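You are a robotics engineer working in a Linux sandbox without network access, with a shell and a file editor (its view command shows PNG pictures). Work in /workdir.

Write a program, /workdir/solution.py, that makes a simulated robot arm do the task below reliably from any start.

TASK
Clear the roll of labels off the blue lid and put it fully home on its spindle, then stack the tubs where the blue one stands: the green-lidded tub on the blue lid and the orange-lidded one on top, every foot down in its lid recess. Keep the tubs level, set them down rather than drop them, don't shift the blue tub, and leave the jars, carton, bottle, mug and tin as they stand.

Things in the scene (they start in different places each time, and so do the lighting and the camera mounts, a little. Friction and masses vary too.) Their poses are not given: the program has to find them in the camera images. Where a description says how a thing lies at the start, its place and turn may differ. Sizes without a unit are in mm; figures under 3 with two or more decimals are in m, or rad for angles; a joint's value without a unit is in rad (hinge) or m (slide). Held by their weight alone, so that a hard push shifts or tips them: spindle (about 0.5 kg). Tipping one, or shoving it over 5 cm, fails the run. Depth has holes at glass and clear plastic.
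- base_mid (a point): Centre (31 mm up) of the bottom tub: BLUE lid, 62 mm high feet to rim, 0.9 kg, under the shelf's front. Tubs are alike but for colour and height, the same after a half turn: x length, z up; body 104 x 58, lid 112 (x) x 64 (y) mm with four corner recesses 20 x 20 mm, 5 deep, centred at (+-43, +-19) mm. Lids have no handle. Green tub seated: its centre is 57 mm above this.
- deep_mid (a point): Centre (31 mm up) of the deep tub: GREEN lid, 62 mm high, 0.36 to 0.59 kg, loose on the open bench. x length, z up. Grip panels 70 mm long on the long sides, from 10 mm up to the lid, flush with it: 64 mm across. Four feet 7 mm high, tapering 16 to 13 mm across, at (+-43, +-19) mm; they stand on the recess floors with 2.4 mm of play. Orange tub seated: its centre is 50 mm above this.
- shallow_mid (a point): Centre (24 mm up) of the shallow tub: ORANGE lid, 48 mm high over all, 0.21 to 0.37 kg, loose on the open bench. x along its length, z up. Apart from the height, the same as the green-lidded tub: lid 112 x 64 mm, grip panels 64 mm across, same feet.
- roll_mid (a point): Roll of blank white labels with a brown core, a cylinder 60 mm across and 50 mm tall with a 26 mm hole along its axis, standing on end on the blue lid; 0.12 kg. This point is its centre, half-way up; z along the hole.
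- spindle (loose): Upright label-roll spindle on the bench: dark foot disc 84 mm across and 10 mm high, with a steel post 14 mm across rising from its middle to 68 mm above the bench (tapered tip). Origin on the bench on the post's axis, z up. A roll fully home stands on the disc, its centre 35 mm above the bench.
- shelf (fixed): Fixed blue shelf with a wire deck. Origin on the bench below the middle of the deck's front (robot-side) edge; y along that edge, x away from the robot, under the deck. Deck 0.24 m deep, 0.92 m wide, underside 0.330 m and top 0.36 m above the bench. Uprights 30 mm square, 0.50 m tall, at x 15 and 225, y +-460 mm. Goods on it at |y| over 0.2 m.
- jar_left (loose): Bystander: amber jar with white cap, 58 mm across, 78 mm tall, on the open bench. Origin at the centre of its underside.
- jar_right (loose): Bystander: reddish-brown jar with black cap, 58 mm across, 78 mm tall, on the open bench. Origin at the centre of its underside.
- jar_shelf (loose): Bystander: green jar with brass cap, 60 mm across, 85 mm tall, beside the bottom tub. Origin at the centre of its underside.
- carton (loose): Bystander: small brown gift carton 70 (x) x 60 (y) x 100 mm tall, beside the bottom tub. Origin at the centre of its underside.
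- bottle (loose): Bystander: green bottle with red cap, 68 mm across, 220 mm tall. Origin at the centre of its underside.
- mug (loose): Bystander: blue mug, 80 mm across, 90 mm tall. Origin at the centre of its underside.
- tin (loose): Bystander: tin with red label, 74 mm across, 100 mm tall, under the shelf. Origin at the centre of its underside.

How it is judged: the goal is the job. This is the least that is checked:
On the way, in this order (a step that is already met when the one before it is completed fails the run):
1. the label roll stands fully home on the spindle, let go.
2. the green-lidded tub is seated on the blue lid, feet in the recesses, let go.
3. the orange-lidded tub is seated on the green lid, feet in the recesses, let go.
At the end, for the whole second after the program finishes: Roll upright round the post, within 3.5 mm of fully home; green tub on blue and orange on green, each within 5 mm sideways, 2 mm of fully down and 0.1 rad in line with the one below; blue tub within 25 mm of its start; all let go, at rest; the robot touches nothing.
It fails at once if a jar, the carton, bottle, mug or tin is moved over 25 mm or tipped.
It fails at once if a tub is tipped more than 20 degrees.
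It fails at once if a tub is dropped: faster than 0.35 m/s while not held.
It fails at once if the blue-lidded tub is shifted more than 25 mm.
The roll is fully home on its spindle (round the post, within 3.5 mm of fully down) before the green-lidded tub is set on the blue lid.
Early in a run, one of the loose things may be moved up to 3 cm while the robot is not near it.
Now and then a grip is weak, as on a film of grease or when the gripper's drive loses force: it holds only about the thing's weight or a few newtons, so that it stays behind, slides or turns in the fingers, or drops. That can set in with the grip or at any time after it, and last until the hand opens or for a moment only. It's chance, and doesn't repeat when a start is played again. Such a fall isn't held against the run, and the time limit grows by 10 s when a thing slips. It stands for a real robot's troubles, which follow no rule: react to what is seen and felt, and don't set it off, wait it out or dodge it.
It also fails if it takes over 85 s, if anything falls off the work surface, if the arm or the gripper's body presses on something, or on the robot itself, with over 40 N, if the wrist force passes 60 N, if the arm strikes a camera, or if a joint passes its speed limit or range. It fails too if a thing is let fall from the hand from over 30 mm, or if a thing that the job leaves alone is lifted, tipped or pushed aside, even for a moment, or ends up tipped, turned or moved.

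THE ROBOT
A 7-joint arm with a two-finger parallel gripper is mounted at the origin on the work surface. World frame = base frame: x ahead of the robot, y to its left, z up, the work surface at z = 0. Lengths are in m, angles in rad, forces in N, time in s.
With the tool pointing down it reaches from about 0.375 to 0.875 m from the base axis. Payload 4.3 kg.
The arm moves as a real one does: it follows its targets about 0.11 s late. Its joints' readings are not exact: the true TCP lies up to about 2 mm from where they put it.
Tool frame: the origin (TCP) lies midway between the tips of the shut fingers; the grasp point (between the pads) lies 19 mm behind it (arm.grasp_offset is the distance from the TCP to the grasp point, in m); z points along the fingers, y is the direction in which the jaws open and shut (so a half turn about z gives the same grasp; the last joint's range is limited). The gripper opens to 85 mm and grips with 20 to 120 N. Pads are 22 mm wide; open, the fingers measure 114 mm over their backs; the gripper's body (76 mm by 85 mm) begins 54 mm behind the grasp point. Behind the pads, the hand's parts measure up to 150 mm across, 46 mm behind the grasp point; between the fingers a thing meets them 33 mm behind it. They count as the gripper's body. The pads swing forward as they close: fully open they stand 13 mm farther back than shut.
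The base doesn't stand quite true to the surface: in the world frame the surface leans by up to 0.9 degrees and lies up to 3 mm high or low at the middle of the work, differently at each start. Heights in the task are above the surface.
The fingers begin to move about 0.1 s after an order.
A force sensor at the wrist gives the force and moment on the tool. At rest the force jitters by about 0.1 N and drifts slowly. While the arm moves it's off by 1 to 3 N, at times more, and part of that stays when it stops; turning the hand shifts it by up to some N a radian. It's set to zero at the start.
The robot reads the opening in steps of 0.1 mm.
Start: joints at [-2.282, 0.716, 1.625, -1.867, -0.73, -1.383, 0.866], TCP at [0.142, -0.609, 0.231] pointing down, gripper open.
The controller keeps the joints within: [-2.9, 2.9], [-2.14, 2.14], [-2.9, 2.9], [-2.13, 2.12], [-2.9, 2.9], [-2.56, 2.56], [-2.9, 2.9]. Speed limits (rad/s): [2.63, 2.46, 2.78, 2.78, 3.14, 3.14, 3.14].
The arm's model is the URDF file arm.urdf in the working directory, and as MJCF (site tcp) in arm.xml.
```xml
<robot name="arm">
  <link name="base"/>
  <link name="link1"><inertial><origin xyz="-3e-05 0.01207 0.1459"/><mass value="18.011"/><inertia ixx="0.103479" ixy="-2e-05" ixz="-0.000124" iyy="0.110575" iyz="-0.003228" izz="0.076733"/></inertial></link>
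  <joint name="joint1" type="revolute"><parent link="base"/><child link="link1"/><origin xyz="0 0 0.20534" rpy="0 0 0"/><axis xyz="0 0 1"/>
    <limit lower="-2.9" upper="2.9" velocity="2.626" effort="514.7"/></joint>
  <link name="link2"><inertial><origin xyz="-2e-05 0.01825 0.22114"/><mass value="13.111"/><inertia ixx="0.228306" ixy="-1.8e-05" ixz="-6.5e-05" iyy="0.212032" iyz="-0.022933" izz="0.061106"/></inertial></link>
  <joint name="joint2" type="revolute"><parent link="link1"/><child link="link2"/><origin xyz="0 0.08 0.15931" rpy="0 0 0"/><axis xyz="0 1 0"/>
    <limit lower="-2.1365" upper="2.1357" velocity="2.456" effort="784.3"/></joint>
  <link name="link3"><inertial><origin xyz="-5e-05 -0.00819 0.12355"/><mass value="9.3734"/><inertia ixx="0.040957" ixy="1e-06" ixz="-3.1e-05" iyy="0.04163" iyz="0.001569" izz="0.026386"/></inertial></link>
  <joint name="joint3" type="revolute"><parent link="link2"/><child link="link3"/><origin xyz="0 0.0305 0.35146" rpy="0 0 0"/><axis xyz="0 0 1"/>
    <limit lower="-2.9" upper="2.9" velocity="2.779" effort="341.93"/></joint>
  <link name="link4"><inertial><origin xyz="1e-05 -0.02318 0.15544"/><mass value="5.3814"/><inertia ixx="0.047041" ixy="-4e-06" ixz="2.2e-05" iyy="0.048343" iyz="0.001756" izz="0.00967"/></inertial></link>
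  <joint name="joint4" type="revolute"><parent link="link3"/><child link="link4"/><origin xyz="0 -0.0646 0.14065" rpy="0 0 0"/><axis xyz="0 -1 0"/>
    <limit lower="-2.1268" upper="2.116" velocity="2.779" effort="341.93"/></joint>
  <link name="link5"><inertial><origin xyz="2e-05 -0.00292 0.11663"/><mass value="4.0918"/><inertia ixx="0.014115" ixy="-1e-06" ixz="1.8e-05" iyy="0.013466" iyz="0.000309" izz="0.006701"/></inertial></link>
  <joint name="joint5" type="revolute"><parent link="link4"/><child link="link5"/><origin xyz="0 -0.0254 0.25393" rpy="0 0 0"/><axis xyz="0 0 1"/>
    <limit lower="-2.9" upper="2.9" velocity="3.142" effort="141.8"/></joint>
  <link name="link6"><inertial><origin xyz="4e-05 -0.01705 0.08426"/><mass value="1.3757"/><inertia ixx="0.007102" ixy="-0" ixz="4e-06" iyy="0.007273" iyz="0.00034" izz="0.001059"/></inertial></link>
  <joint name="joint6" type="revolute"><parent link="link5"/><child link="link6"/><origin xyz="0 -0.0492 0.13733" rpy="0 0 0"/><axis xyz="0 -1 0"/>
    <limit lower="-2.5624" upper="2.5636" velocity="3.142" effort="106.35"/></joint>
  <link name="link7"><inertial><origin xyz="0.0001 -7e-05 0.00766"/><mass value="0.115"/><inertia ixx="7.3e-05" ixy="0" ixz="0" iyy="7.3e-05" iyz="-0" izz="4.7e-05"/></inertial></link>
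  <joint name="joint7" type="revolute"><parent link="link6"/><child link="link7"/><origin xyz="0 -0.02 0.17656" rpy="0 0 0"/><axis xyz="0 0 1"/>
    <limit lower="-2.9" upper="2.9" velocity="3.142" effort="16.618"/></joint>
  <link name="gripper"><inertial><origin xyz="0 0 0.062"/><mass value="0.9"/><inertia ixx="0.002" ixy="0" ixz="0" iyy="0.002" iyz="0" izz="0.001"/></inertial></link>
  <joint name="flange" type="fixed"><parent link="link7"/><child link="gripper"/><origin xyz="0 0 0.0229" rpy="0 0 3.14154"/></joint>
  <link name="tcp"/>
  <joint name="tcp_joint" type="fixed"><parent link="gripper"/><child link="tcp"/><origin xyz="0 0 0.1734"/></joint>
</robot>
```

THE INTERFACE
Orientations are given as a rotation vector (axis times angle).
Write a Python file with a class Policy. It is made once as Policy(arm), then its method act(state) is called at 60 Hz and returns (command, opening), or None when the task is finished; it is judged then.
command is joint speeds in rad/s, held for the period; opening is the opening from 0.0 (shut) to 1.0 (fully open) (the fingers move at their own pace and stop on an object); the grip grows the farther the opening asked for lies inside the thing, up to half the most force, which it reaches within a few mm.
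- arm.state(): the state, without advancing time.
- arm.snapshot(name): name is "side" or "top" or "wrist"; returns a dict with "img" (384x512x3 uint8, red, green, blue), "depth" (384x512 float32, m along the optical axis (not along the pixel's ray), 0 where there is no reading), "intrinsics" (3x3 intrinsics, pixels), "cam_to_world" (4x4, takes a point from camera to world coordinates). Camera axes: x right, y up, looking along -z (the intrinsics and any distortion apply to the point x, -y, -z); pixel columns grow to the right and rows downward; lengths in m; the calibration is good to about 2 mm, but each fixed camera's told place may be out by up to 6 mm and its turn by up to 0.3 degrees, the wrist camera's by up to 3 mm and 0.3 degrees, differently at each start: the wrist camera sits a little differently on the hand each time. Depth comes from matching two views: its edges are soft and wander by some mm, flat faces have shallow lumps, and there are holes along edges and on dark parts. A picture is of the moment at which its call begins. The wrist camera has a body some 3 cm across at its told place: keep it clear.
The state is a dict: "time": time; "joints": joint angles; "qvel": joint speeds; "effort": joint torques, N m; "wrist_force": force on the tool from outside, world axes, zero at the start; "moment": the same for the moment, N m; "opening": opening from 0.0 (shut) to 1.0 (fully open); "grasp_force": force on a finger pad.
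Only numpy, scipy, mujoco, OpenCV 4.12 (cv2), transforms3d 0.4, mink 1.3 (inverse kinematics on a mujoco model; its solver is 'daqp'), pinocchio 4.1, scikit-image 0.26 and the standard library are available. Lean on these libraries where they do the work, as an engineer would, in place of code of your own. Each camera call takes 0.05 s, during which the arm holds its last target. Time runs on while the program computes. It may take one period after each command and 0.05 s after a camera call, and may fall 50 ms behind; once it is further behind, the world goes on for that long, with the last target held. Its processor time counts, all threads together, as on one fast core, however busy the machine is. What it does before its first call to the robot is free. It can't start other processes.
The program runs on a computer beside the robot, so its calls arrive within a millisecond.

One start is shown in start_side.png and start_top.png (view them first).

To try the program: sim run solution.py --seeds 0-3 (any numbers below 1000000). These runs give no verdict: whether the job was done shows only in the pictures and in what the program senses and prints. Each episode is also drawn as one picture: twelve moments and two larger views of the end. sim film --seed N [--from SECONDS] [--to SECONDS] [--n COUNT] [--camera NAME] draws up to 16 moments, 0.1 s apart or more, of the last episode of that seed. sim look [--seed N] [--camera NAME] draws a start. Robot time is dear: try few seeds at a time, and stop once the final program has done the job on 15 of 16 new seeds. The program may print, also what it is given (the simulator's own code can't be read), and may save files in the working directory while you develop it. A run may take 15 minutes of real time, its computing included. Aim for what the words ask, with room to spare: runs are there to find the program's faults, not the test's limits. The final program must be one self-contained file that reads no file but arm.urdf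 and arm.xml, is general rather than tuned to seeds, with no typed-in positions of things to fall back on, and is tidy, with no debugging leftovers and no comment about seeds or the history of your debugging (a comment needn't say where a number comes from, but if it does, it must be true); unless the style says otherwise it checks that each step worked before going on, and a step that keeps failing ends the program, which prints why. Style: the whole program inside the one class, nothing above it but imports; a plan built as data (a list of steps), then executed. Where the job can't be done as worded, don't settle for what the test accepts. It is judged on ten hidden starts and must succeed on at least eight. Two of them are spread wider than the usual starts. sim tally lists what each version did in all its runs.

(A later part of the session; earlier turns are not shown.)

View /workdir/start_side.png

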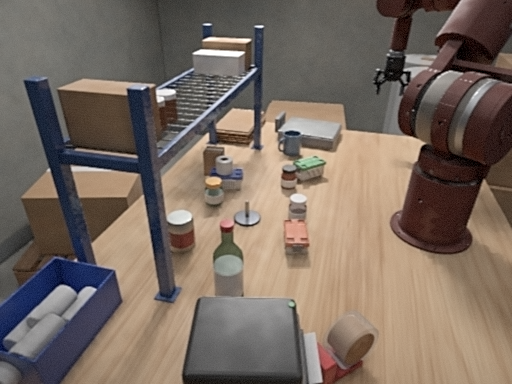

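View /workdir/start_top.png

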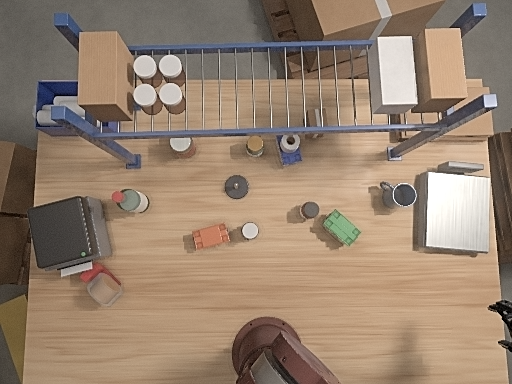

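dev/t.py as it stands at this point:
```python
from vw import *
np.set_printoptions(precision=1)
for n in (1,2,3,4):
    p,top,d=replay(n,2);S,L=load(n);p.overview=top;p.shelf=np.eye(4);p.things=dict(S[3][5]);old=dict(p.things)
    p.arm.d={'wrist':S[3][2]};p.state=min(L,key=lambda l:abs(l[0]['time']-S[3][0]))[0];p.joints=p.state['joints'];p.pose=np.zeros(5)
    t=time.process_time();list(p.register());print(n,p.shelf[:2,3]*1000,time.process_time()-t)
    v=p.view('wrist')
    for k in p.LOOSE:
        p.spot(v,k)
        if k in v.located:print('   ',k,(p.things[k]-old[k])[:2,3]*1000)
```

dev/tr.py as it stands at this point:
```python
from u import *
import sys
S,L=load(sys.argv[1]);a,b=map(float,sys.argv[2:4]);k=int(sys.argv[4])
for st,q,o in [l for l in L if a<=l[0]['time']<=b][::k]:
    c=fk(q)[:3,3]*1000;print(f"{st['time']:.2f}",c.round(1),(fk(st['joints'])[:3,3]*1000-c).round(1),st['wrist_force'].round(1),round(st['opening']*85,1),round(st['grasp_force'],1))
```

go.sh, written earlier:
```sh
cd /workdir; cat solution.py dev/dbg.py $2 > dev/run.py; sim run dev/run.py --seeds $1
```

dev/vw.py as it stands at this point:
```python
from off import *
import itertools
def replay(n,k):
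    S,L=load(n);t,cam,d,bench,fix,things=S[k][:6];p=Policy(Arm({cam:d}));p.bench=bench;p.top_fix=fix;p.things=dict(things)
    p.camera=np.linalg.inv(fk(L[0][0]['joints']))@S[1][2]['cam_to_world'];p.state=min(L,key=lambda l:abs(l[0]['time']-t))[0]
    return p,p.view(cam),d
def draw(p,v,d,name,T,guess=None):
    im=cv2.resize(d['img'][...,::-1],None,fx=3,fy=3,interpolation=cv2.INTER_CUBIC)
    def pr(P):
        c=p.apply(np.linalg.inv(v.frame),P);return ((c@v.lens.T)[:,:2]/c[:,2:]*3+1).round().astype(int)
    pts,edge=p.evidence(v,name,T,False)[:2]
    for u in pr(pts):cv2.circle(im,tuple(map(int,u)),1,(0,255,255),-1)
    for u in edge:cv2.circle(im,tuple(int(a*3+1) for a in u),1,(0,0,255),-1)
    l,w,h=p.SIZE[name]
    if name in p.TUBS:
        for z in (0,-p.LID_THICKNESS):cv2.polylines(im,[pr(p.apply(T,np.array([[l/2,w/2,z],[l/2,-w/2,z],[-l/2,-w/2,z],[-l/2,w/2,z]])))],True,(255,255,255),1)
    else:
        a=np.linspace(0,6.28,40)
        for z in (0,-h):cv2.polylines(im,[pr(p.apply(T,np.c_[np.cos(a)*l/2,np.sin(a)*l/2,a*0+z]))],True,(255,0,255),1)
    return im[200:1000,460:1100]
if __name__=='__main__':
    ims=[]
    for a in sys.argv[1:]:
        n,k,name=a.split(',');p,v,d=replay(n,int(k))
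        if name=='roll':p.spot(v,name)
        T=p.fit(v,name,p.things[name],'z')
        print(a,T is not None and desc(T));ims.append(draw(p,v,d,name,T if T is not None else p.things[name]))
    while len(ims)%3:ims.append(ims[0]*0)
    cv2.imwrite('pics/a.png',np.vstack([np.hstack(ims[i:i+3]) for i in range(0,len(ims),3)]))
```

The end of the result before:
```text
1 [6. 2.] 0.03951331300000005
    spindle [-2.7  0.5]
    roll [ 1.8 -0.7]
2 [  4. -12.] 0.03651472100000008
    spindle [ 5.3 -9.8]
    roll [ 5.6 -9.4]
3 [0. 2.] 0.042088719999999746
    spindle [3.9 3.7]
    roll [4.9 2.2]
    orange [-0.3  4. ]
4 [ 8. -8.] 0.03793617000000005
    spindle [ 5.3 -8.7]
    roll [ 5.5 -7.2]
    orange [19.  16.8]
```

```bash
cd /workdir/dev; bash go.sh 3,10,4,7 2>&1 | cut -c1-150 | grep -v 'fit#.*moved'
```

```text
seed 3: ran (49.55 s, 0.93 s of it while the program computed)
  peaks (forces smoothed over 0.04 s; joint_speed as a share of its limit): {'wrist_N': 37.31, 'joint_speed': 0.7}
  printed:
    log 7
      2.6 s     grasp roll [ 0.67  -0.031  0.085] [ 0. 28.] room 0.0200 of {28: 0.02, 32: 0.02, 36: 0.02, 40: 0.02, 44: 0.02}
      6.7 s     WEAK 33
     13.3 s     lower short -0.4 err [ 0.6  0.4 -0.5] F [-0.8 -2.2  7.7]
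     14.2 s  roll on spindle: 0.6 mm aside, -0.4 mm up, turned 0.000 rad, leaning 0.007 rad
     14.2 s     grasp green none of {28: 0.02, 32: 0.02, 36: 0.02, 40: 0.02, 44: 0.02}
     14.2 s     grasp green [0.521 0.36  0.035] [103.  -0.] room 0.0200 of {0: 0.02, 15: 0.02, -15: 0.02, 30: 0.02, -30: 0.02}
     14.2 s  turning the green tub first
     21.1 s     lower short 2.7 err [0.2 0.8 2.6] F [-3.2  4.1 37.1]
     21.8 s     grasp green [0.487 0.359 0.037] [61. 28.] room 0.0200 of {28: 0.02, 32: 0.02, 36: 0.02, 40: 0.02, 44: 0.02}
     26.5 s     WEAK 36
     30.6 s     lower short -0.0 err [ 0.4  0.1 -0.1] F [ 0.2 -1.7  1.1]
     31.5 s  green on blue: 0.8 mm aside, -0.1 mm up, turned 0.003 rad, leaning 0.007 rad
     31.5 s     grasp orange none of {32: 0.02, 36: 0.02, 40: 0.02, 44: 0.02}
     31.5 s     grasp orange [0.493 0.127 0.021] [-0. 15.] room 0.0200 of {0: 0.02, 15: 0.02, -15: 0.02, 30: 0.02, -30: 0.02}
     31.5 s  turning the orange tub first
     37.6 s     lower short 0.7 err [0.1 0.5 0.7] F [-2.1 -4.5 21. ]
     38.3 s     grasp orange [0.494 0.136 0.022] [40. 32.] room 0.0200 of {32: 0.02, 36: 0.02, 40: 0.02, 44: 0.02}
     46.7 s     lower short -0.1 err [ 0.4  0.2 -0.2] F [ 0.1 -1.9  3.3]
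     47.5 s  orange on green: 0.7 mm aside, 0.1 mm up, turned 0.004 rad, leaning 0.004 rad
     48.2 s  done
seed 10: ran (33.22 s, 1.56 s of it while the program computed)
  peaks (forces smoothed over 0.04 s; joint_speed as a share of its limit): {'wrist_N': 21.9, 'joint_speed': 0.71}
  printed:
    log 5
      2.5 s     grasp roll [ 0.686 -0.094  0.085] [-15.  28.] room 0.0200 of {28: 0.02, 32: 0.02, 36: 0.02, 40: 0.02, 44: 0.02}
     12.9 s     lower short 0.1 err [ 0.2  0.4 -0. ] F [-1.8 -2.5 14.5]
     13.8 s  roll on spindle: 0.8 mm aside, -0.1 mm up, turned 0.000 rad, leaning 0.003 rad
     13.8 s     grasp green none of {28: 0.02, 32: 0.02, 36: 0.02, 40: 0.02, 44: 0.02}
     13.8 s     grasp green [0.572 0.224 0.036] [ 97. -15.] room 0.0200 of {0: 0.02, 15: 0.02, -15: 0.02, 30: 0.02, -30: 0.02}
     13.8 s  turning the green tub first
     19.6 s     lower short 2.0 err [-0.1  0.8  1.9] F [-0.2 -1.6  4.1]
     20.4 s     grasp green [0.513 0.238 0.036] [74. 28.] room 0.0200 of {28: 0.02, 32: 0.02, 36: 0.02, 40: 0.02, 44: 0.02}
     29.4 s     lower short -0.0 err [ 0.5  0.  -0.1] F [-2.2  4.2 12.2]
     30.3 s  green on blue: 0.6 mm aside, -0.4 mm up, turned 0.002 rad, leaning 0.008 rad
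     30.3 s     grasp orange none of {32: 0.016, 36: 0.02, 40: 0.02, 44: 0.02}
     30.3 s     grasp orange none of {0: 0.02, 15: 0.02, -15: 0.02, 30: 0.02, -30: 0.02}
     30.3 s  turning the orange tub first
     30.3 s  make_reachable orange: no grasp is both clear and within reach
     30.6 s     grasp orange none of {32: 0.016, 36: 0.02, 40: 0.02, 44: 0.02}
     30.6 s     grasp orange none of {0: 0.02, 15: 0.02, -15: 0.02, 30: 0.02, -30: 0.02}
     30.6 s  turning the orange tub first
     30.6 s  make_reachable orange: no grasp is both clear and within reach
     30.9 s     grasp orange none of {32: 0.016, 36: 0.02, 40: 0.02, 44: 0.02}
     30.9 s     grasp orange none of {0: 0.02, 15: 0.02, -15: 0.02, 30: 0.02, -30: 0.02}
     30.9 s  turning the orange tub first
     30.9 s  make_reachable orange: no grasp is both clear and within reach
     31.2 s     grasp orange none of {32: 0.016, 36: 0.02, 40: 0.02, 44: 0.02}
     31.2 s     grasp orange none of {0: 0.02, 15: 0.02, -15: 0.02, 30: 0.02, -30: 0.02}
     31.2 s  turning the orange tub first
     31.2 s  make_reachable orange: no grasp is both clear and within reach
     31.6 s     grasp orange none of {32: 0.016, 36: 0.02, 40: 0.02, 44: 0.02}
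     31.6 s     grasp orange none of {0: 0.02, 15: 0.02, -15: 0.02, 30: 0.02, -30: 0.02}
     31.6 s  turning the orange tub first
     31.6 s  make_reachable orange: no grasp is both clear and within reach
     31.9 s  giving up: 'make_reachable orange' keeps failing (no grasp is both clear and within reach)
seed 4: ran (23.02 s, 3.8 s of it while the program computed)
  peaks (forces smoothed over 0.04 s; joint_speed as a share of its limit): {'wrist_N': 55.74, 'joint_speed': 0.71}
  printed:
    log 6
      2.5 s     grasp roll [ 0.701 -0.027  0.085] [ 0. 28.] room 0.0200 of {28: 0.02, 32: 0.02, 36: 0.02, 40: 0.02, 44: 0.02}
      8.3 s  seat roll: no room for the hand at the spindle
     11.0 s     lower short 2.0 err [-0.5  1.2  1.8] F [ 4.4 -7.6 23.7]
     11.8 s     grasp roll [0.404 0.293 0.025] [30. 28.] room 0.0200 of {28: 0.02, 32: 0.02, 36: 0.02, 40: 0.02, 44: 0.02}
     15.9 s     WEAK 6
     16.3 s  carry roll: the grip was lost
     17.8 s  find roll: no clear way there
     19.0 s  find roll: no clear way there
     20.6 s  find roll: no clear way there
     21.7 s  giving up: 'find roll' keeps failing (no clear way there)
seed 7: ran (17.25 s, 1.07 s of it while the program computed)
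  peaks (forces smoothed over 0.04 s; joint_speed as a share of its limit): {'wrist_N': 11.92, 'joint_speed': 0.7}
  printed:
    log 8
      2.7 s     grasp roll [0.694 0.101 0.085] [15. 28.] room 0.0200 of {28: 0.02, 32: 0.02, 36: 0.02, 40: 0.02, 44: 0.02}
     13.2 s     lower short 0.1 err [0.5 0.2 0. ] F [-0.1 -3.9  8.3]
     14.1 s  roll on spindle: 0.6 mm aside, 0.1 mm up, turned 0.000 rad, leaning 0.004 rad
     14.1 s     grasp green none of {28: 0.02, 32: 0.02, 36: 0.02, 40: 0.02, 44: 0.02}
     14.1 s     grasp green none of {0: 0.02, 15: 0.02, -15: 0.02, 30: 0.02, -30: 0.02}
     14.1 s  turning the green tub first
     14.1 s  make_reachable green: no grasp is both clear and within reach
     14.5 s     grasp green none of {28: 0.02, 32: 0.02, 36: 0.02, 40: 0.02, 44: 0.02}
     14.5 s     grasp green none of {0: 0.02, 15: 0.02, -15: 0.02, 30: 0.02, -30: 0.02}
     14.5 s  turning the green tub first
     14.5 s  make_reachable green: no grasp is both clear and within reach
     14.9 s     grasp green none of {28: 0.02, 32: 0.02, 36: 0.02, 40: 0.02, 44: 0.02}
     14.9 s     grasp green none of {0: 0.02, 15: 0.02, -15: 0.02, 30: 0.02, -30: 0.02}
     14.9 s  turning the green tub first
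     14.9 s  make_reachable green: no grasp is both clear and within reach
     15.2 s     grasp green none of {28: 0.02, 32: 0.02, 36: 0.02, 40: 0.02, 44: 0.02}
     15.2 s     grasp green none of {0: 0.02, 15: 0.02, -15: 0.02, 30: 0.02, -30: 0.02}
     15.2 s  turning the green tub first
     15.2 s  make_reachable green: no grasp is both clear and within reach
     15.6 s     grasp green none of {28: 0.02, 32: 0.02, 36: 0.02, 40: 0.02, 44: 0.02}
     15.6 s     grasp green none of {0: 0.02, 15: 0.02, -15: 0.02, 30: 0.02, -30: 0.02}
     15.6 s  turning the green tub first
     15.6 s  make_reachable green: no grasp is both clear and within reach
     15.9 s  giving up: 'make_reachable green' keeps failing (no grasp is both clear and within reach)
seed 3 drawn, picture: /workdir/pics/film_23_3.png
seed 4 drawn, picture: /workdir/pics/film_23_4.png
seed 7 drawn, picture: /workdir/pics/film_23_7.png
seed 10 drawn, picture: /workdir/pics/film_23_10.png
4 run
```

```bash
cd /workdir/dev; cat >> vw.py <<'E'
E
cat > mp.py <<'E'
from vw import *
def state(n,k):
    S,L=load(n);k=k%len(S);p,v,d=replay(n,k);p.clutter,p.shelf=S[k][6:8];p.hand=np.vstack([p.HAND,[*p.camera[:3,3],p.CAMERA_RADIUS]])
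    p.joints=min(L,key=lambda l:abs(l[0]['time']-S[k][0]))[1];p.pose=p.hand_pose(p.tool_at(p.joints));return p
def pic(p,poses=()):
    M=np.zeros((560,960,3),np.uint8);cl=p.clutter;px=lambda x,y:(int(480-y*800),int((.85-x)*800))
    for x,y,z in cl[np.argsort(cl[:,2])]:cv2.circle(M,px(x,y),1,tuple(map(int,zcol(np.array([[z]]),np.array([[True]]),0,.22)[0,0])),-1)
    for n,T in p.things.items():
        for x,y,z in p.apply(T,p.outline(n,.008)):cv2.circle(M,px(x,y),0,(255,255,255),-1)
    a=p.apply(p.shelf,np.array([[0,-.475,0],[0,.475,0]]));cv2.line(M,px(*a[0,:2]),px(*a[1,:2]),(255,0,255))
    for pose in poses:
        for (x,y,z),r in zip(p.apply(p.tool(pose),p.hand[:,:3]),p.hand[:,3]):cv2.circle(M,px(x,y),int(r*800),(0,200,255),1)
    return M
def why(p,name,tilts):
    p.map_obstacles(without=name)
    for t in tilts:
        for g in p.grasps(name,np.radians(t)):
            q=p.solve(g);gp=p.gaps(p.apply(p.tool(g),p.hand[:,:3]),p.hand[:,3])
            print(name,g[:3].round(3),np.degrees(g[3:]).round(),'hand',gp.min().round(4),gp.argmin(),'q',q if q is None else (q.round(2),p.body_clearance(q).round(4)))
if __name__=='__main__':
    ims=[]
    p=state(5,-1);why(p,'orange',(0,15,36));ims.append(pic(p,p.grasps('orange',0)[:1]))
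    p=state(8,-1);why(p,'green',(-15,0,15,28));ims.append(pic(p,p.grasps('green',0)[:1]))
    p=state(6,8);ims.append(pic(p,[p.pose]));print(p.pose,p.joints)
    p=state(6,-1);ims.append(pic(p,[p.pose]));print(p.pose,p.joints)
    cv2.imwrite('pics/a.png',np.vstack([np.hstack(ims[:2]),np.hstack(ims[2:])]))
    S,L=load(6)
    for st,q,o in L:
        if np.linalg.norm(st['wrist_force'])>30:print(st['time'],st['wrist_force'],st['opening']*85,st['grasp_force'])
E
python mp.py
```

View /workdir/pics/a.png

View /workdir/pics/film_23_4.png

```text
orange [ 0.472 -0.337  0.021] [ 5. -0.] hand 0.0019 9 q (array([-0.08,  1.35, -1.1 , -1.39,  1.24, -1.16,  1.71]), np.float64(-0.0126))
orange [ 0.472 -0.337  0.021] [185.  -0.] hand 0.0019 13 q (array([-0.08,  1.35, -1.1 , -1.39,  1.24, -1.16, -1.43]), np.float64(-0.0126))
orange [ 0.477 -0.336  0.021] [ 5. 15.] hand -0.0005 9 q (array([-0.15,  1.3 , -1.1 , -1.57,  1.55, -1.16,  1.35]), np.float64(-0.0005))
orange [ 0.467 -0.337  0.021] [185.  15.] hand 0.0058 13 q (array([-0.07,  1.44, -1.1 , -1.19,  0.99, -1.29, -1.16]), np.float64(-0.068))
orange [ 0.484 -0.336  0.025] [ 5. 36.] hand -0.0006 9 q (array([-0.32,  1.36, -1.1 , -1.77,  1.97, -1.43,  0.88]), np.float64(-0.0006))
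orange [ 0.46  -0.338  0.025] [185.  36.] hand 0.0135 13 q (array([-0.11,  1.59, -1.1 , -0.86,  0.74, -1.59, -0.9 ]), np.float64(-0.0651))
green [ 0.574 -0.319  0.035] [ 70. -15.] hand 0.0088 22 q (array([ 0.1 ,  1.4 , -1.1 , -1.22,  1.01, -1.05,  1.  ]), np.float64(-0.0609))
green [ 0.578 -0.309  0.035] [-110.  -15.] hand 0.0107 6 q None
green [ 0.576 -0.314  0.035] [70. -0.] hand 0.0105 0 q (array([-0.05,  1.37, -1.1 , -1.17,  1.2 , -1.23,  0.8 ]), np.float64(-0.068))
green [ 0.576 -0.314  0.035] [-110.   -0.] hand 0.0105 6 q None
green [ 0.578 -0.309  0.035] [70. 15.] hand 0.0107 0 q (array([-0.22,  1.39, -1.1 , -1.1 ,  1.36, -1.46,  0.66]), np.float64(-0.068))
green [ 0.574 -0.319  0.035] [-110.   15.] hand 0.0088 22 q None
green [ 0.579 -0.305  0.035] [70. 28.] hand 0.01 2 q (array([-0.36,  1.45, -1.1 , -1.  ,  1.5 , -1.66,  0.6 ]), np.float64(-0.0624))
green [ 0.573 -0.323  0.035] [-110.   28.] hand 0.0046 22 q None
[ 0.7012 -0.0272  0.1005  0.0001  0.4925] [ 0.5162  1.1989 -1.1    -1.5259  1.6042 -0.858   2.0576]
[0.4031 0.2968 0.1314 0.5937 0.481 ] [ 1.3696  0.9324 -1.1    -2.0146  1.6507 -0.7269  1.8312]
15.025 [-11.2235  -1.4074  29.3924] 59.64929742388758 27.078296437393874
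15.0417 [-15.6938  -2.7839  39.9512] 59.26112412177986 36.78307199617848
15.0583 [-19.6951  -3.0357  50.6751] 59.0023419203747 46.93637908436358
15.075 [-20.1547  -1.767   56.1009] 58.87295081967213 50.82701446954161
15.0917 [-18.6132   0.281   57.2368] 58.74355971896955 50.81654484383762
15.1083 [-17.1995   1.6535  56.4927] 58.74355971896955 51.17934853769839
15.125 [-16.3955   1.6602  54.783 ] 58.74355971896955 51.58699421212077
15.1417 [-16.1949   0.4594  51.5691] 58.74355971896955 52.154109897091985
15.1583 [-16.3905  -1.5186  47.4925] 58.61416861826697 52.82844871748239
15.175 [-16.1692  -3.3703  43.1582] 58.61416861826697 53.64254413638264
15.1917 [-14.0983  -4.5499  37.5481] 58.61416861826697 54.82865458354354
15.2083 [-9.8    -4.6052 31.6429] 58.484777517564396 56.44513949286193
16.5417 [12.9442  8.5793 38.4094] 41.79332552693208 19.910008027218282
16.5583 [15.9201  2.2261 43.3959] 43.992974238875874 22.383840903639793
16.575 [10.3024 -2.2758 30.2422] 46.451405152224815 15.69253608584404
```

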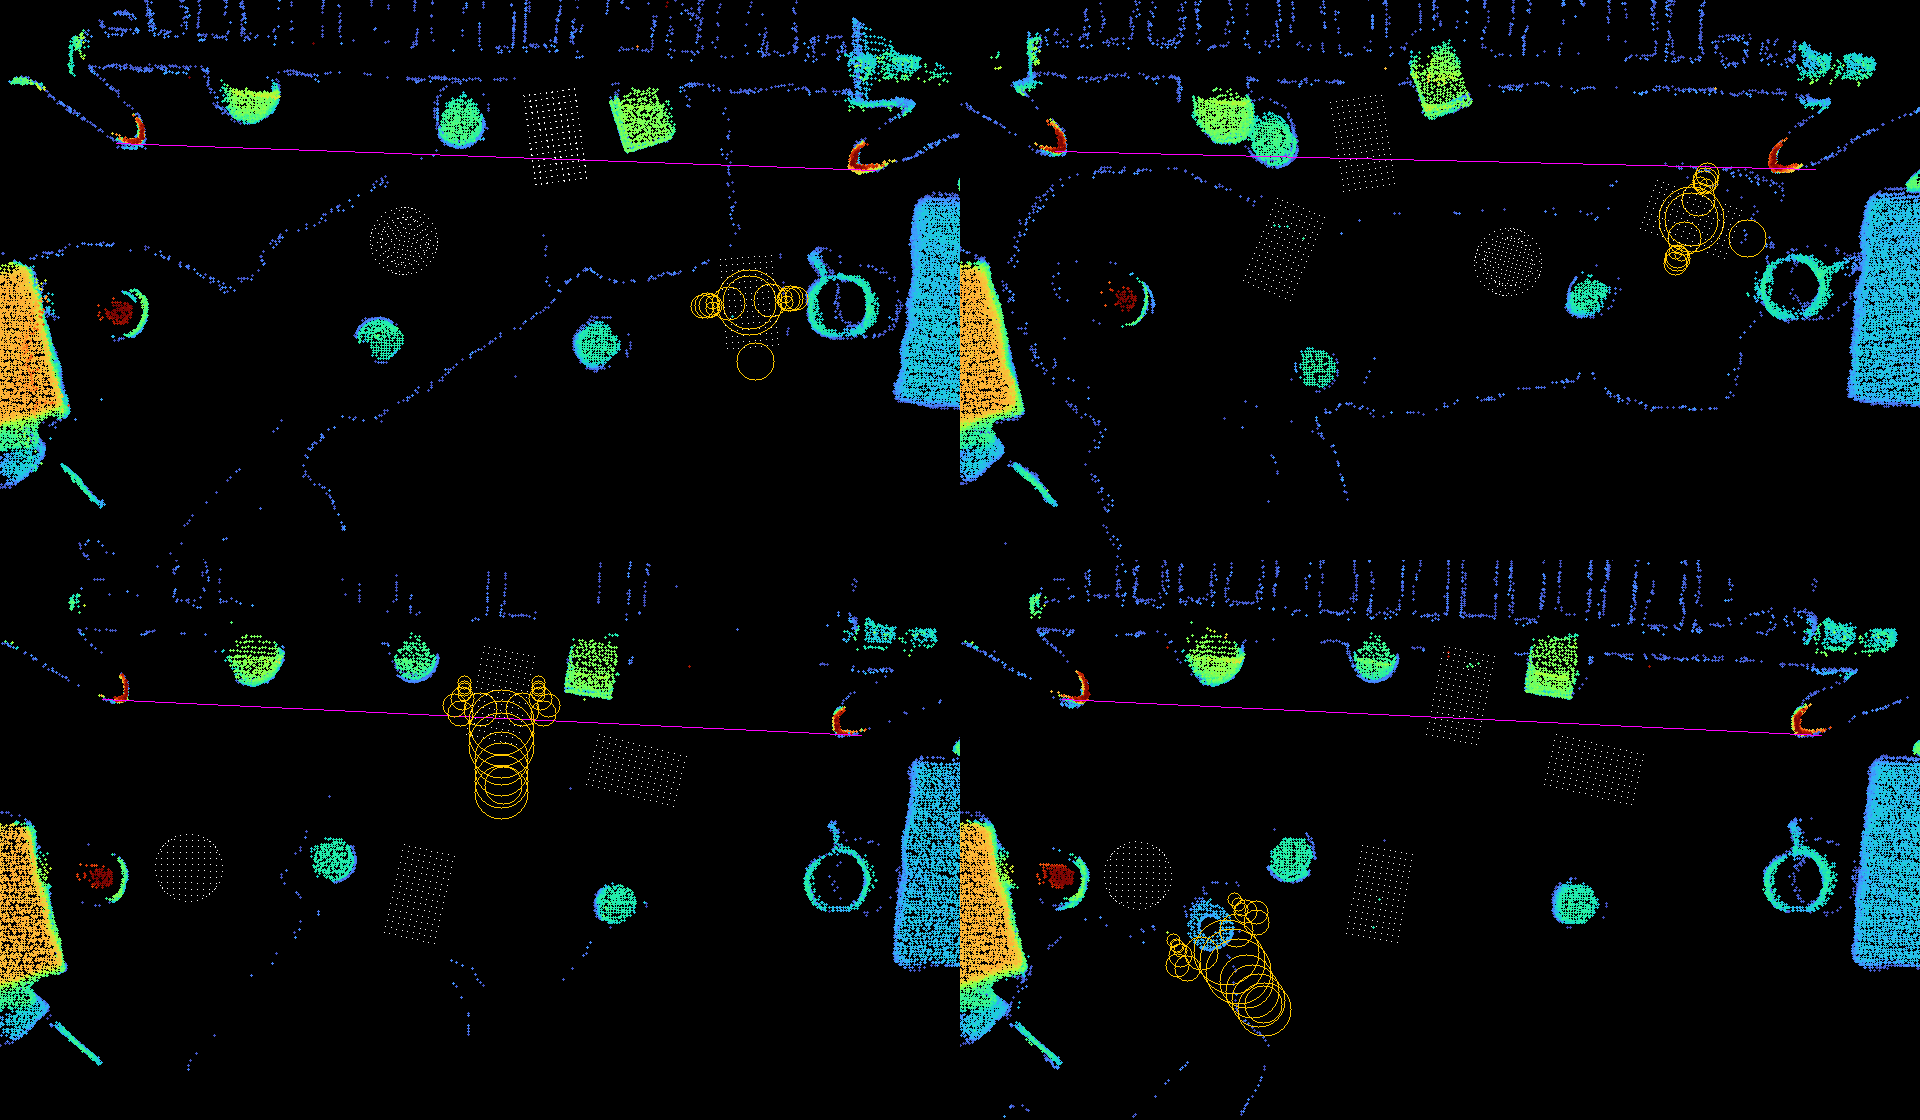

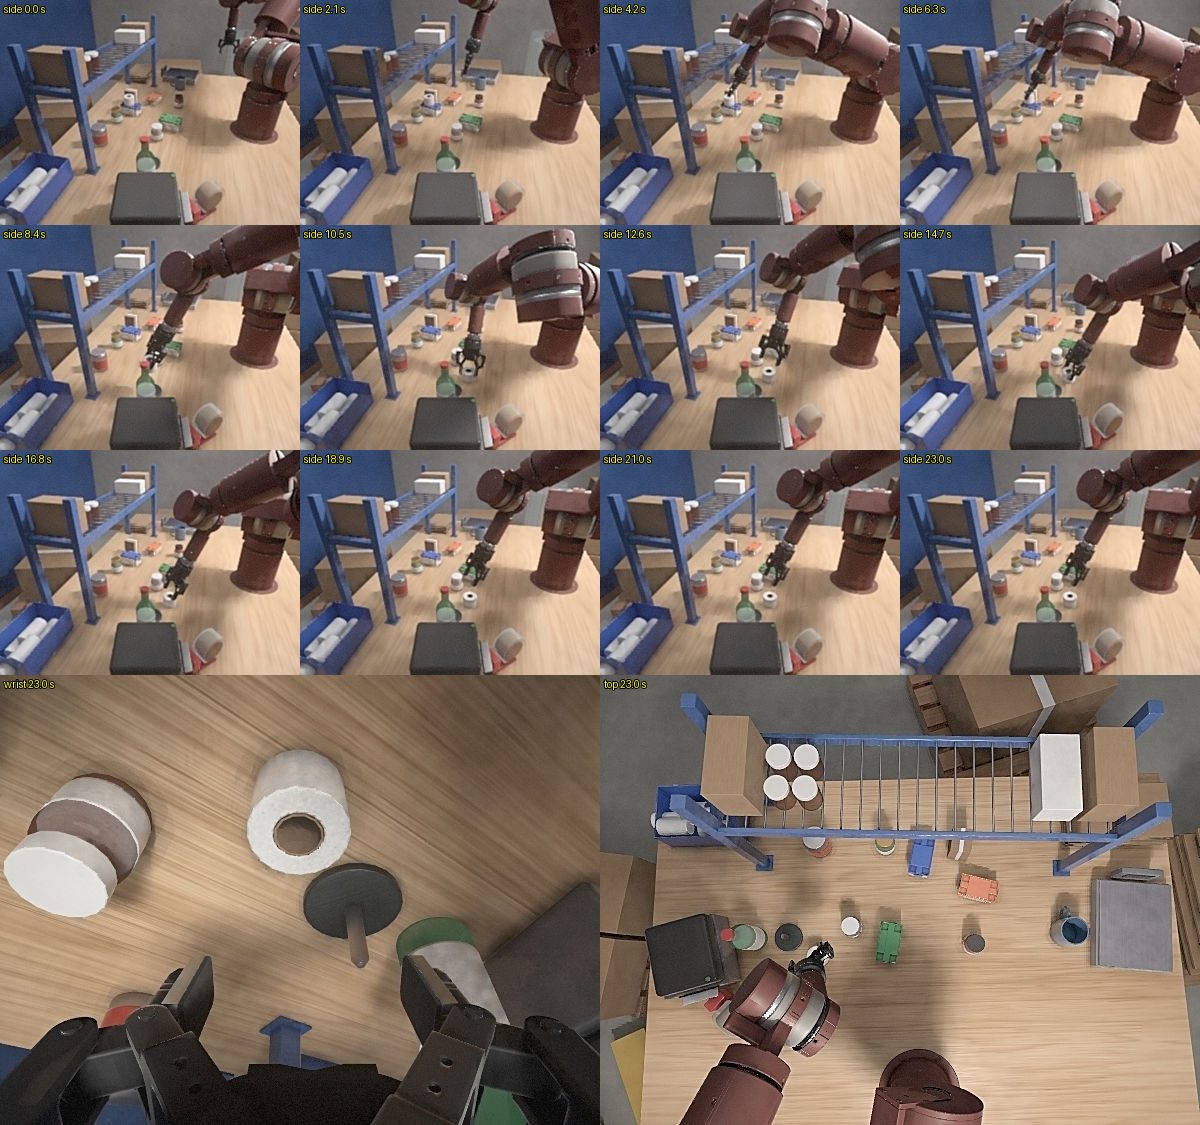

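```bash
cd /workdir/dev; cat > t.py <<'E'
from mp import *
p=state(6,-1);v=p.view('wrist')
m=v.valid&p.coloured(v,'roll')&(v.points[...,2]>.038)&(v.points[...,2]<.19)
for f,top,a in p.patches(v.points[::2,::2][m[::2,::2]]):print(f.mean(0),top,a,cv2.minAreaRect(f[:,:2]*1000)[1])
p.spot(v,'roll');print(p.things.keys())
print(p.lookout(.3),p.solve(p.lookout(.3)))
S,L=load(6);print([(i,round(s[0],1),s[1]) for i,s in enumerate(S)])
p=state(6,8);print(p.pose,p.joints,p.things['spindle'][:3,3]);p=state(6,9);print(p.things['spindle'][:3,3])
E
python t.py; python tr.py 6 14.5 15.3 3; sed -n 95,470p ../solution.py
```

```text
[0.3741 0.2746 0.1846] 0.18730412 0.002176 (56.936866760253906, 171.36521911621094)
[0.3953 0.5135 0.0845] 0.086081795 0.001024 (69.76888275146484, 103.25077056884766)
[0.4702 0.1873 0.079 ] 0.08071049 0.002624 (51.56865310668945, 62.9317512512207)
[0.7292 0.2996 0.1036] 0.10502313 0.000368 (39.49338150024414, 17.65854835510254)
dict_keys(['blue', 'spindle', 'green', 'orange'])
[0.5377 0.3    0.27   0.2111 0.3491] None
[(0, 0.0, 'top'), (1, 0.0, 'wrist'), (2, 0.0, 'top'), (3, 2.5, 'wrist'), (4, 2.5, 'wrist'), (5, 2.5, 'top'), (6, 2.5, 'wrist'), (7, 3.8, 'wrist'), (8, 6.2, 'wrist'), (9, 8.3, 'wrist'), (10, 9.8, 'wrist'), (11, 11.8, 'top'), (12, 11.8, 'wrist'), (13, 13.3, 'wrist'), (14, 15.7, 'wrist'), (15, 17.8, 'top'), (16, 17.8, 'wrist'), (17, 19.0, 'top'), (18, 19.0, 'wrist'), (19, 20.6, 'top'), (20, 20.6, 'wrist')]
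[ 0.7012 -0.0272  0.1005  0.0001  0.4925] [ 0.5162  1.1989 -1.1    -1.5259  1.6042 -0.858   2.0576] [0.4655 0.3638 0.0138]
[0.4655 0.3638 0.0138]
14.51 [407.2 294.   25. ] [1.3 1.3 2.4] [0.3 2.4 0. ] 78.2 0.0
14.56 [407.2 294.   25. ] [1.2 1.3 2.4] [ 0.3  2.4 -0.2] 78.2 0.0
14.61 [407.2 294.   25. ] [1.2 1.3 2.4] [ 0.2  2.4 -0.2] 78.2 0.0
14.66 [407.2 294.   25. ] [1.1 1.3 2.4] [ 0.2  2.5 -0.2] 72.6 0.0
14.71 [407.2 294.   25. ] [1.1 1.2 2.3] [ 0.1  2.6 -0.4] 65.6 0.0
14.76 [407.2 294.   25. ] [1.  1.1 2. ] [ 0.2  2.1 -0.2] 62.1 0.0
14.81 [407.2 294.   25.1] [1.  0.8 1.6] [ 0.1  1.9 -0.1] 62.0 0.0
14.86 [407.2 294.   25.4] [0.9 0.5 1. ] [-0.1  3.   0.2] 62.0 0.3
14.91 [407.2 294.   25.7] [0.8 0.3 0.4] [-0.   2.7 -0.2] 62.0 0.3
14.96 [407.2 294.   26. ] [ 0.8  0.2 -0. ] [-0.   2.3 -0.1] 61.2 0.2
15.01 [407.2 294.   26.3] [ 0.8  0.2 -0.3] [-6.9  0.2 19.4] 59.9 17.9
15.06 [407.2 294.   26.6] [ 0.8  0.2 -0.5] [-19.7  -3.   50.7] 59.0 46.9
15.11 [407.2 294.   26.9] [ 0.7  0.1 -0.8] [-17.2   1.7  56.5] 58.7 51.2
15.16 [407.2 294.   27.2] [ 0.7  0.1 -1. ] [-16.4  -1.5  47.5] 58.6 52.8
15.21 [407.2 294.   27.4] [ 0.7  0.2 -1. ] [-9.8 -4.6 31.6] 58.5 56.4
15.26 [407.2 294.   27.4] [ 0.7  0.3 -0.9] [-1.7 -4.6 16.8] 58.4 60.1
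        self.obstacles = None
        self.held = None              # name, pose in the tool frame and hand pose at pick-up

        self.plan = self.build_plan()
        self.commands = self.execute()

    def build_plan(self):
        """The steps, each with its arguments and the index to resume at if it fails."""
        plan = [(self.survey, (), 0), (self.unfold, (), 1), (self.register, (), 2)]
        for job in self.JOBS:
            first = len(plan)
            plan += [(step, job, first) for step in
                     (self.find, self.make_reachable, self.pick, self.carry, self.seat, self.check)]
        return plan + [(self.withdraw, (), len(plan))]

    def execute(self):
        index, faults = 0, {}
        while index < len(self.plan):
            step, args, resume = self.plan[index]
            label = " ".join((step.__name__,) + args[:1])
            try:
                if not self.placed.intersection(args[:1]):
                    yield from step(*args)
                index += 1
            except self.Fault as fault:
                self.say(f"{label}: {fault}")
                faults[resume] = faults.get(resume, 0) + 1
                yield from self.recover()
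                if faults[resume] >= self.MAX_FAULTS:
                    self.say(f"giving up: '{label}' keeps failing ({fault})")
                    return
                index = resume
        self.say("done")

    def act(self, state):
        self.state = state
        if self.joints is None:
            self.joints = np.array(state["joints"])
        command = next(self.commands, None)
        return None if command is None else (command, self.opening)

    def say(self, text):
        print(f"{self.state['time']:5.1f} s  {text}")

    # ------------------------------------------------------------------ steps

    def survey(self):
        """Find the bench, the shelf and the things while the arm is out of the way."""
        yield from self.wait(.02)
        self.top_fix = self.levelling(self.view("top")) @ self.top_fix
        self.bench = np.linalg.inv(self.top_fix)
        self.camera = np.linalg.inv(self.bench @ self.tool_now()) @ self.arm.snapshot("wrist")["cam_to_world"]
        self.hand = np.vstack([self.HAND, [*self.camera[:3, 3], self.CAMERA_RADIUS]])
        top = self.overview = self.view("top")
        self.shelf = self.locate_shelf(top)
        self.spot(top, "blue")
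        if "blue" not in self.things:
            raise self.Fault("the blue tub is not in sight")
        for name in self.LOOSE:
            self.spot(top, name)
        self.absorb(top)

    def unfold(self):
        """Swing into the working posture, above the bench and in front of the stack."""
        goal = self.lookout(self.things["blue"][1, 3])
        end = self.solve(goal)
        if end is None:
            raise self.Fault("cannot reach the lookout")
        self.map_obstacles()
        s = np.linspace(0, 1, 21)[:, None]
        paths = [self.joints + s * (end - self.joints) - 4 * s * (1 - s) * rise * np.eye(7)[1]
                 for rise in (.45, .55, .35, .65)]
        path = max(paths, key=lambda qs: min(2 * self.ROOM, *map(self.body_clearance, qs)))
        yield from self.follow(path, speed=.7)
        self.pose = goal

    def register(self):
        """Level the bench by the wrist camera and slide the top camera's map onto what it sees."""
        yield from self.wait(.15)
        self.bench = self.bench @ np.linalg.inv(self.levelling(self.view("wrist")))
        self.pose = self.hand_pose(self.tool_at(self.joints), self.pose[3])
        cell, slack, maps = .002, 10, []
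        for view in (self.overview, self.view("wrist")):
            points = view.points[view.smooth & ~view.hand]
            points = points[(points[:, 2] > .04) & (points[:, 2] < .125)]
            seen = np.histogram2d(*points[:, :2].T, bins=(250, 350), range=((.3, .8), (-.35, .35)))[0] > 0
            maps.append(ndimage.gaussian_filter(ndimage.binary_closing(seen, iterations=2).astype(np.float32), 4))
        match = cv2.matchTemplate(maps[1], maps[0][slack:-slack, slack:-slack], cv2.TM_CCORR)
        shift = self.upright([*(np.array(np.unravel_index(match.argmax(), match.shape)) - slack) * cell, 0], 0)
        self.top_fix, self.shelf = shift @ self.top_fix, shift @ self.shelf
        self.clutter = self.apply(shift, self.clutter)
        self.things = {name: shift @ pose for name, pose in self.things.items()}

    def find(self, name, base):
        """Refresh the picture of the bench, searching from above for whatever is not known."""
        self.look_around()
        for side in (np.clip(self.pose[1], -.3, .3), 0, -.25, .25):
            if name in self.things and base in self.things:
                return
            yield from self.travel(self.lookout(side))
            yield from self.wait(.15)
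            self.look_around()
        if name not in self.things or base not in self.things:
            raise self.Fault(f"cannot find the {base if name in self.things else name}")

    def make_reachable(self, name, base):
        """Move a tub to an open spot if no grasp suits both where it is and the stack."""
        if name not in self.TUBS:
            return
        tilts = self.tilts_for(name, base)
        direct = self.best_grasp(name, tilts)
        if direct and direct.room >= .6 * self.ROOM:
            return
        other = self.best_grasp(name, dict.fromkeys(np.radians([0, 15, -15, 30, -30]), self.ROOM))
        if direct and not (other and other.room > direct.room + self.TIGHT):
            return
        self.say(f"turning the {name} tub first")
        yield from self.grab(name, (yield from self.approach(name, other)))
        yield from self.put_aside(next(iter(tilts)))

    def pick(self, name, base):
        grasp = yield from self.approach(name, self.best_grasp(name, self.tilts_for(name, base)))
        if not self.confirm_home(name, base):
            yield from self.grab(name, grasp)

    def carry(self, name, base):
        self.map_obstacles()
        lift = self.HOVER + (self.POST_LENGTH if name == "roll" else self.RECESS_DEPTH)
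        options = []
        for seat in self.seats(name, base, self.held.grip):
            room = self.rate([seat, self.raised(seat, lift)])
            options.append((room - .002 * abs(seat[3] - self.pose[3]), room, seat))
        _, room, seat = max(options, key=lambda option: option[0])
        if room < self.TIGHT:
            raise self.Fault(f"no room for the hand at the {base}")
        yield from self.travel(self.way_out(self.raised(seat, lift), .02), blame=self.held.origin)
        self.held.free_height = self.pose[2]

    def seat(self, name, base):
        """Line the held thing up on its base by sight and lower it until it is felt to be home."""
        depth = self.POST_LENGTH if name == "roll" else self.RECESS_DEPTH
        for attempt, nudge in enumerate(((0, 0), (0, 0), (0, .0025), (0, -.0025), (.0025, 0), (-.0025, 0))):
            yield from self.wait(.25)
            wrist = self.view("wrist")
            self.measure_grip(wrist)
            if name == "roll":
                self.spot(wrist, base)
            self.refine(wrist, base, "z" if attempt == 1 else "", required=name == "roll")
            seat = min(self.seats(name, base, self.held.grip, self.pose[3]),
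                       key=lambda pose: abs(pose[3] - self.pose[3]))
            seat[:2] += nudge
            above = self.raised(seat, depth + .008)
            if self.rate([above, seat]) < self.TIGHT:
                raise self.Fault(f"no room for the hand at the {base}")
            yield from self.line(above, speed=.1)
            yield from self.settle()
            short = yield from self.lower(seat, careful=depth)
            if short < (.006 if name == "roll" else .0032):
                yield from self.let_go()
                return
            self.say(f"the {name} stopped {short * 1000:.1f} mm short of home")
            yield from self.line(above)
            yield from self.line(self.way_out(above, .028))
        raise self.Fault("it will not go home")

    def check(self, name, base):
        """See that the thing, now let go, stands where it should."""
        yield from self.wait(.1)
        self.refine(self.view("wrist"), name, "xyz")
        if not self.confirm_home(name, base):
            raise self.Fault("it is not seated")

    def withdraw(self):
        yield from self.line(self.backed(self.pose, .04))
        yield from self.wait(.3)

    def recover(self):
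        """End up with an open hand clear of everything, without dropping what is still held."""
        if self.pose is None:
            return
        yield from self.wait(.1)
        self.pose = self.hand_pose(self.tool_at(self.joints), self.pose[3])
        for _ in range(3):
            try:
                if self.held and self.gripping() and np.linalg.norm(self.pose[:2] - self.held.origin[:2]) > .01:
                    yield from self.line(self.raised(self.pose, max(0., self.held.free_height - self.pose[2])))
                    yield from self.put_aside(self.TILTS[2])
                elif self.held and self.gripping():
                    yield from self.lower(self.held.origin)
                    yield from self.let_go()
                elif self.held:
                    self.held = None
                    yield from self.let_go()
                    yield from self.wait(.4)
                else:
                    self.map_obstacles()
                    if self.clearance([self.pose])[0] < self.ROOM / 2:
                        yield from self.line(self.way_out(self.pose, self.STANDOFF))
                return
            except self.Fault as fault:
                self.say(f"recovering: {fault}")
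                self.pose = self.hand_pose(self.tool_at(self.joints), self.pose[3])

    # ------------------------------------------------------------------ handling

    def approach(self, name, grasp):
        """Go to the grasp's standoff and measure the thing from there."""
        if grasp is None:
            raise self.Fault("no grasp is both clear and within reach")
        self.opening = self.OPEN
        self.map_obstacles()
        yield from self.travel(grasp.standoff, blame=grasp.pose)
        yield from self.wait(.2)
        wrist = self.view("wrist")
        self.spot(wrist, name)
        self.refine(wrist, name, "xyz")
        if name == "roll" and np.linalg.norm(self.things["roll"][:2, 3] - self.things["blue"][:2, 3]) < .06:
            self.refine(wrist, "blue", "z", required=False)
        self.absorb(wrist)
        return grasp

    def grab(self, name, grasp):
        """Grip a thing, lift it a little and see that it came along."""
        self.map_obstacles(without=name)
        pose = min(self.grasps(name, grasp.tilt, grasp.pose[3]), key=lambda p: np.abs(p - grasp.pose).sum())
        entry = pose + .65 * (grasp.standoff - grasp.pose)
        if self.rate([entry, pose]) < max(self.TIGHT, grasp.room / 2) - .001:
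            raise self.Fault("there is less room than there seemed")
        yield from self.line(entry)
        yield from self.line(pose, speed=.15, max_force=12.)
        yield from self.settle()
        grip = np.linalg.inv(self.tool_now()) @ self.aligned(self.things[name], name, pose)
        grip[:3, :3] = Rotation.align_vectors((0, 1, 0), grip[:3, 1])[0].as_matrix() @ grip[:3, :3]
        yield from self.squeeze(name)
        del self.things[name]
        self.held = SimpleNamespace(name=name, grip=grip, origin=pose, free_height=pose[2] + self.HOVER)
        yield from self.line(self.raised(pose, self.HOVER), speed=.1)
        yield from self.wait(.15)
        self.measure_grip(self.view("wrist"))
        if (grip[:3, 3] - self.held.grip[:3, 3]) @ self.tool(pose)[2, :3] > .005:
            raise self.Fault("it slid in the fingers")
        self.jaw_offset = np.clip(self.held.grip[1, 3], -.004, .004)

    def confirm_home(self, name, base):
        """Mark a thing as placed if its last measured pose is seated on its base."""
        offset = np.linalg.inv(self.home(name, base)) @ self.things[name]
        aside, up = np.linalg.norm(offset[:2, 3]), offset[2, 3]
        turn = abs(np.arcsin(offset[1, 0])) if name in self.TUBS else 0.
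        lean = np.linalg.norm(offset[:2, 2])
        limits = (.0045, .002, .08, .03) if name in self.TUBS else (.009, .0035, 1., .08)
        if aside < .02:
            self.say(f"{name} on {base}: {aside * 1000:.1f} mm aside, {up * 1000:.1f} mm up, "
                     f"turned {turn:.3f} rad, leaning {lean:.3f} rad")
        if np.all(np.array([aside, abs(up), turn, lean]) < limits):
            self.placed.add(name)
        return name in self.placed

    def put_aside(self, tilt):
        """Set the held thing down on the nearest open spot where a tilted grasp can reach it."""
        name, grip = self.held.name, self.held.grip
        self.map_obstacles()
        here = (self.tool(self.pose) @ grip)[:2, 3]
        spots = [here] + [r * np.array([np.cos(a), np.sin(a)])
                          for r in np.arange(.42, .6, .035) for a in np.arange(-.7, .71, .07)]
        options = [(xy, np.arctan2(xy[1], xy[0]) + turn) for xy in spots for turn in np.radians([0, 25, 50, 75])]
        options.sort(key=lambda o: np.linalg.norm(o[0] - here) + .05 * abs(o[1] - self.pose[3]))
        best_room, best = self.TIGHT, None
        for xy, yaw in options:
            place = self.upright([*xy, self.SIZE[name][2]], yaw)
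            down = self.hand_pose(place @ np.linalg.inv(grip), yaw, grip)
            again = self.hand_pose(place @ self.tool(self.grasp_on(name, tilt)), yaw)
            room = min(self.clearance([down], carrying=True)[0], self.clearance([again])[0])
            if room > best_room:
                room = min(room, self.rate([down, again, self.raised(again, self.STANDOFF)]))
                if room > best_room:
                    best_room, best = room, down
                if room >= self.ROOM:
                    break
        if best is None:
            raise self.Fault("no open spot to set it down")
        yield from self.travel(self.raised(best, self.HOVER), blame=self.held.origin)
        self.held.origin, self.held.free_height = best, self.pose[2]
        yield from self.wait(.1)
        self.measure_grip(self.view("wrist"))
        sunk = self.SIZE[name][2] + self.HOVER - (self.tool(self.pose) @ self.held.grip)[2, 3]
        yield from self.lower(self.raised(best, np.clip(sunk, 0, self.HOVER)))
        yield from self.let_go()

    def lower(self, goal, careful=0.):
        """Go down until something is touched; returns how far above the goal that happened.

        The arm is stiff and lags, so it creeps near the goal and near the height `careful`
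        above it, and flinches at the touch."""
        yield from self.wait(.05)
        height, forces = self.pose[2] - goal[2], [self.state["wrist_force"][2]]
        while height > -.005:
            gap = min(height, abs(height - careful))
            height -= np.clip(5 * (gap - .003), .005, .05) / self.RATE
            self.pose[2] = goal[2] + height
            yield self.step_to(self.solve(self.pose, self.joints))
            forces.append(self.state["wrist_force"][2])
            if forces[-1] - min(forces[-10:]) > 3. or forces[-1] - forces[0] > 8.:
                break
            if not self.gripping():
                raise self.Fault("the grip was lost")
        touch = self.tool_now()[2, 3]
        for rise in (.002, .002, .002, .0005):
            self.pose[2] = touch + rise
            yield self.step_to(self.solve(self.pose, self.joints))
        return touch - goal[2]

    def squeeze(self, name):
        """Close on a thing. The pads swing forward as they close, so the hand rises meanwhile."""
        loose = (self.SIZE[name][1] + .002) / self.STROKE
        yield from self.set_fingers(loose)
        for opening in np.linspace(loose, loose - .012 / self.STROKE, 24):
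            self.opening = opening
            self.pose[2] += .0001
            yield self.step_to(self.solve(self.pose, self.joints))
        self.opening = self.SHUT
        yield from self.wait(.1)

    def let_go(self):
        """Open the fingers and back away."""
        if self.held:
            self.things[self.held.name] = self.tool_now() @ self.held.grip
        name, self.held = self.held and self.held.name, None
        yield from self.set_fingers(self.OPEN)
        self.map_obstacles(without=name)
        yield from self.line(self.way_out(self.pose, self.STANDOFF))

    def set_fingers(self, opening):
        self.opening = opening
        yield from self.wait(.15)
        for _ in range(30):
            before = self.state["opening"]
            yield from self.wait(.05)
            if abs(self.state["opening"] - before) < .003:
                return

    def gripping(self):
        return self.state["opening"] * self.STROKE > self.SIZE[self.held.name][1] - .009

    def measure_grip(self, wrist):
        """Update the held thing's pose in the hand, where it can only slide and turn between the pads."""
        seen = self.fit(wrist, self.held.name, wrist.tool @ self.held.grip, "y")
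        if seen is None:
            raise self.Fault("it is not where it should be in the hand")
        self.held.grip = np.linalg.inv(wrist.tool) @ seen

    # ------------------------------------------------------------------ choosing hand poses

    def grasp_on(self, name, tilt):
        """Hand pose in the thing's frame: pads over its middle, knuckles clear of its top."""
        knuckles = .052 * np.cos(tilt) - .0195 * abs(np.sin(tilt))
        depth = .027 if name == "roll" else min(.028, knuckles - .007)
        return np.array([.02 * np.sin(tilt), -self.jaw_offset, -depth, 0, tilt])

    def symmetries(self, name, pose, yaw=None):
        """The poses that look the same as this one and that leave the jaw axis level."""
        if name in self.TUBS:
            return [pose, pose @ self.upright((0, 0, 0), np.pi)]
        if pose[2, 2] > .7:
            yaws = np.radians(np.arange(-75, 190, 15)) if yaw is None else [yaw]
            return [pose @ self.upright((0, 0, 0), a - np.arctan2(pose[1, 0], pose[0, 0])) for a in yaws]
        half = self.SIZE[name][2] / 2
        middle, lying = pose[:3, 3] - half * pose[:3, 2], []
        for axis in np.array([1, -1])[:, None] * pose[:3, 2] * (1, 1, 0):
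            axis /= np.linalg.norm(axis)
            frame = np.eye(4)
            frame[:3] = np.c_[(0, 0, -1), np.cross(axis, (0, 0, -1)), axis, middle + half * axis]
            lying.append(frame)
        return lying

    def aligned(self, pose, name, hand):
        """The symmetric copy of a thing's pose whose y axis is the hand's jaw axis."""
```

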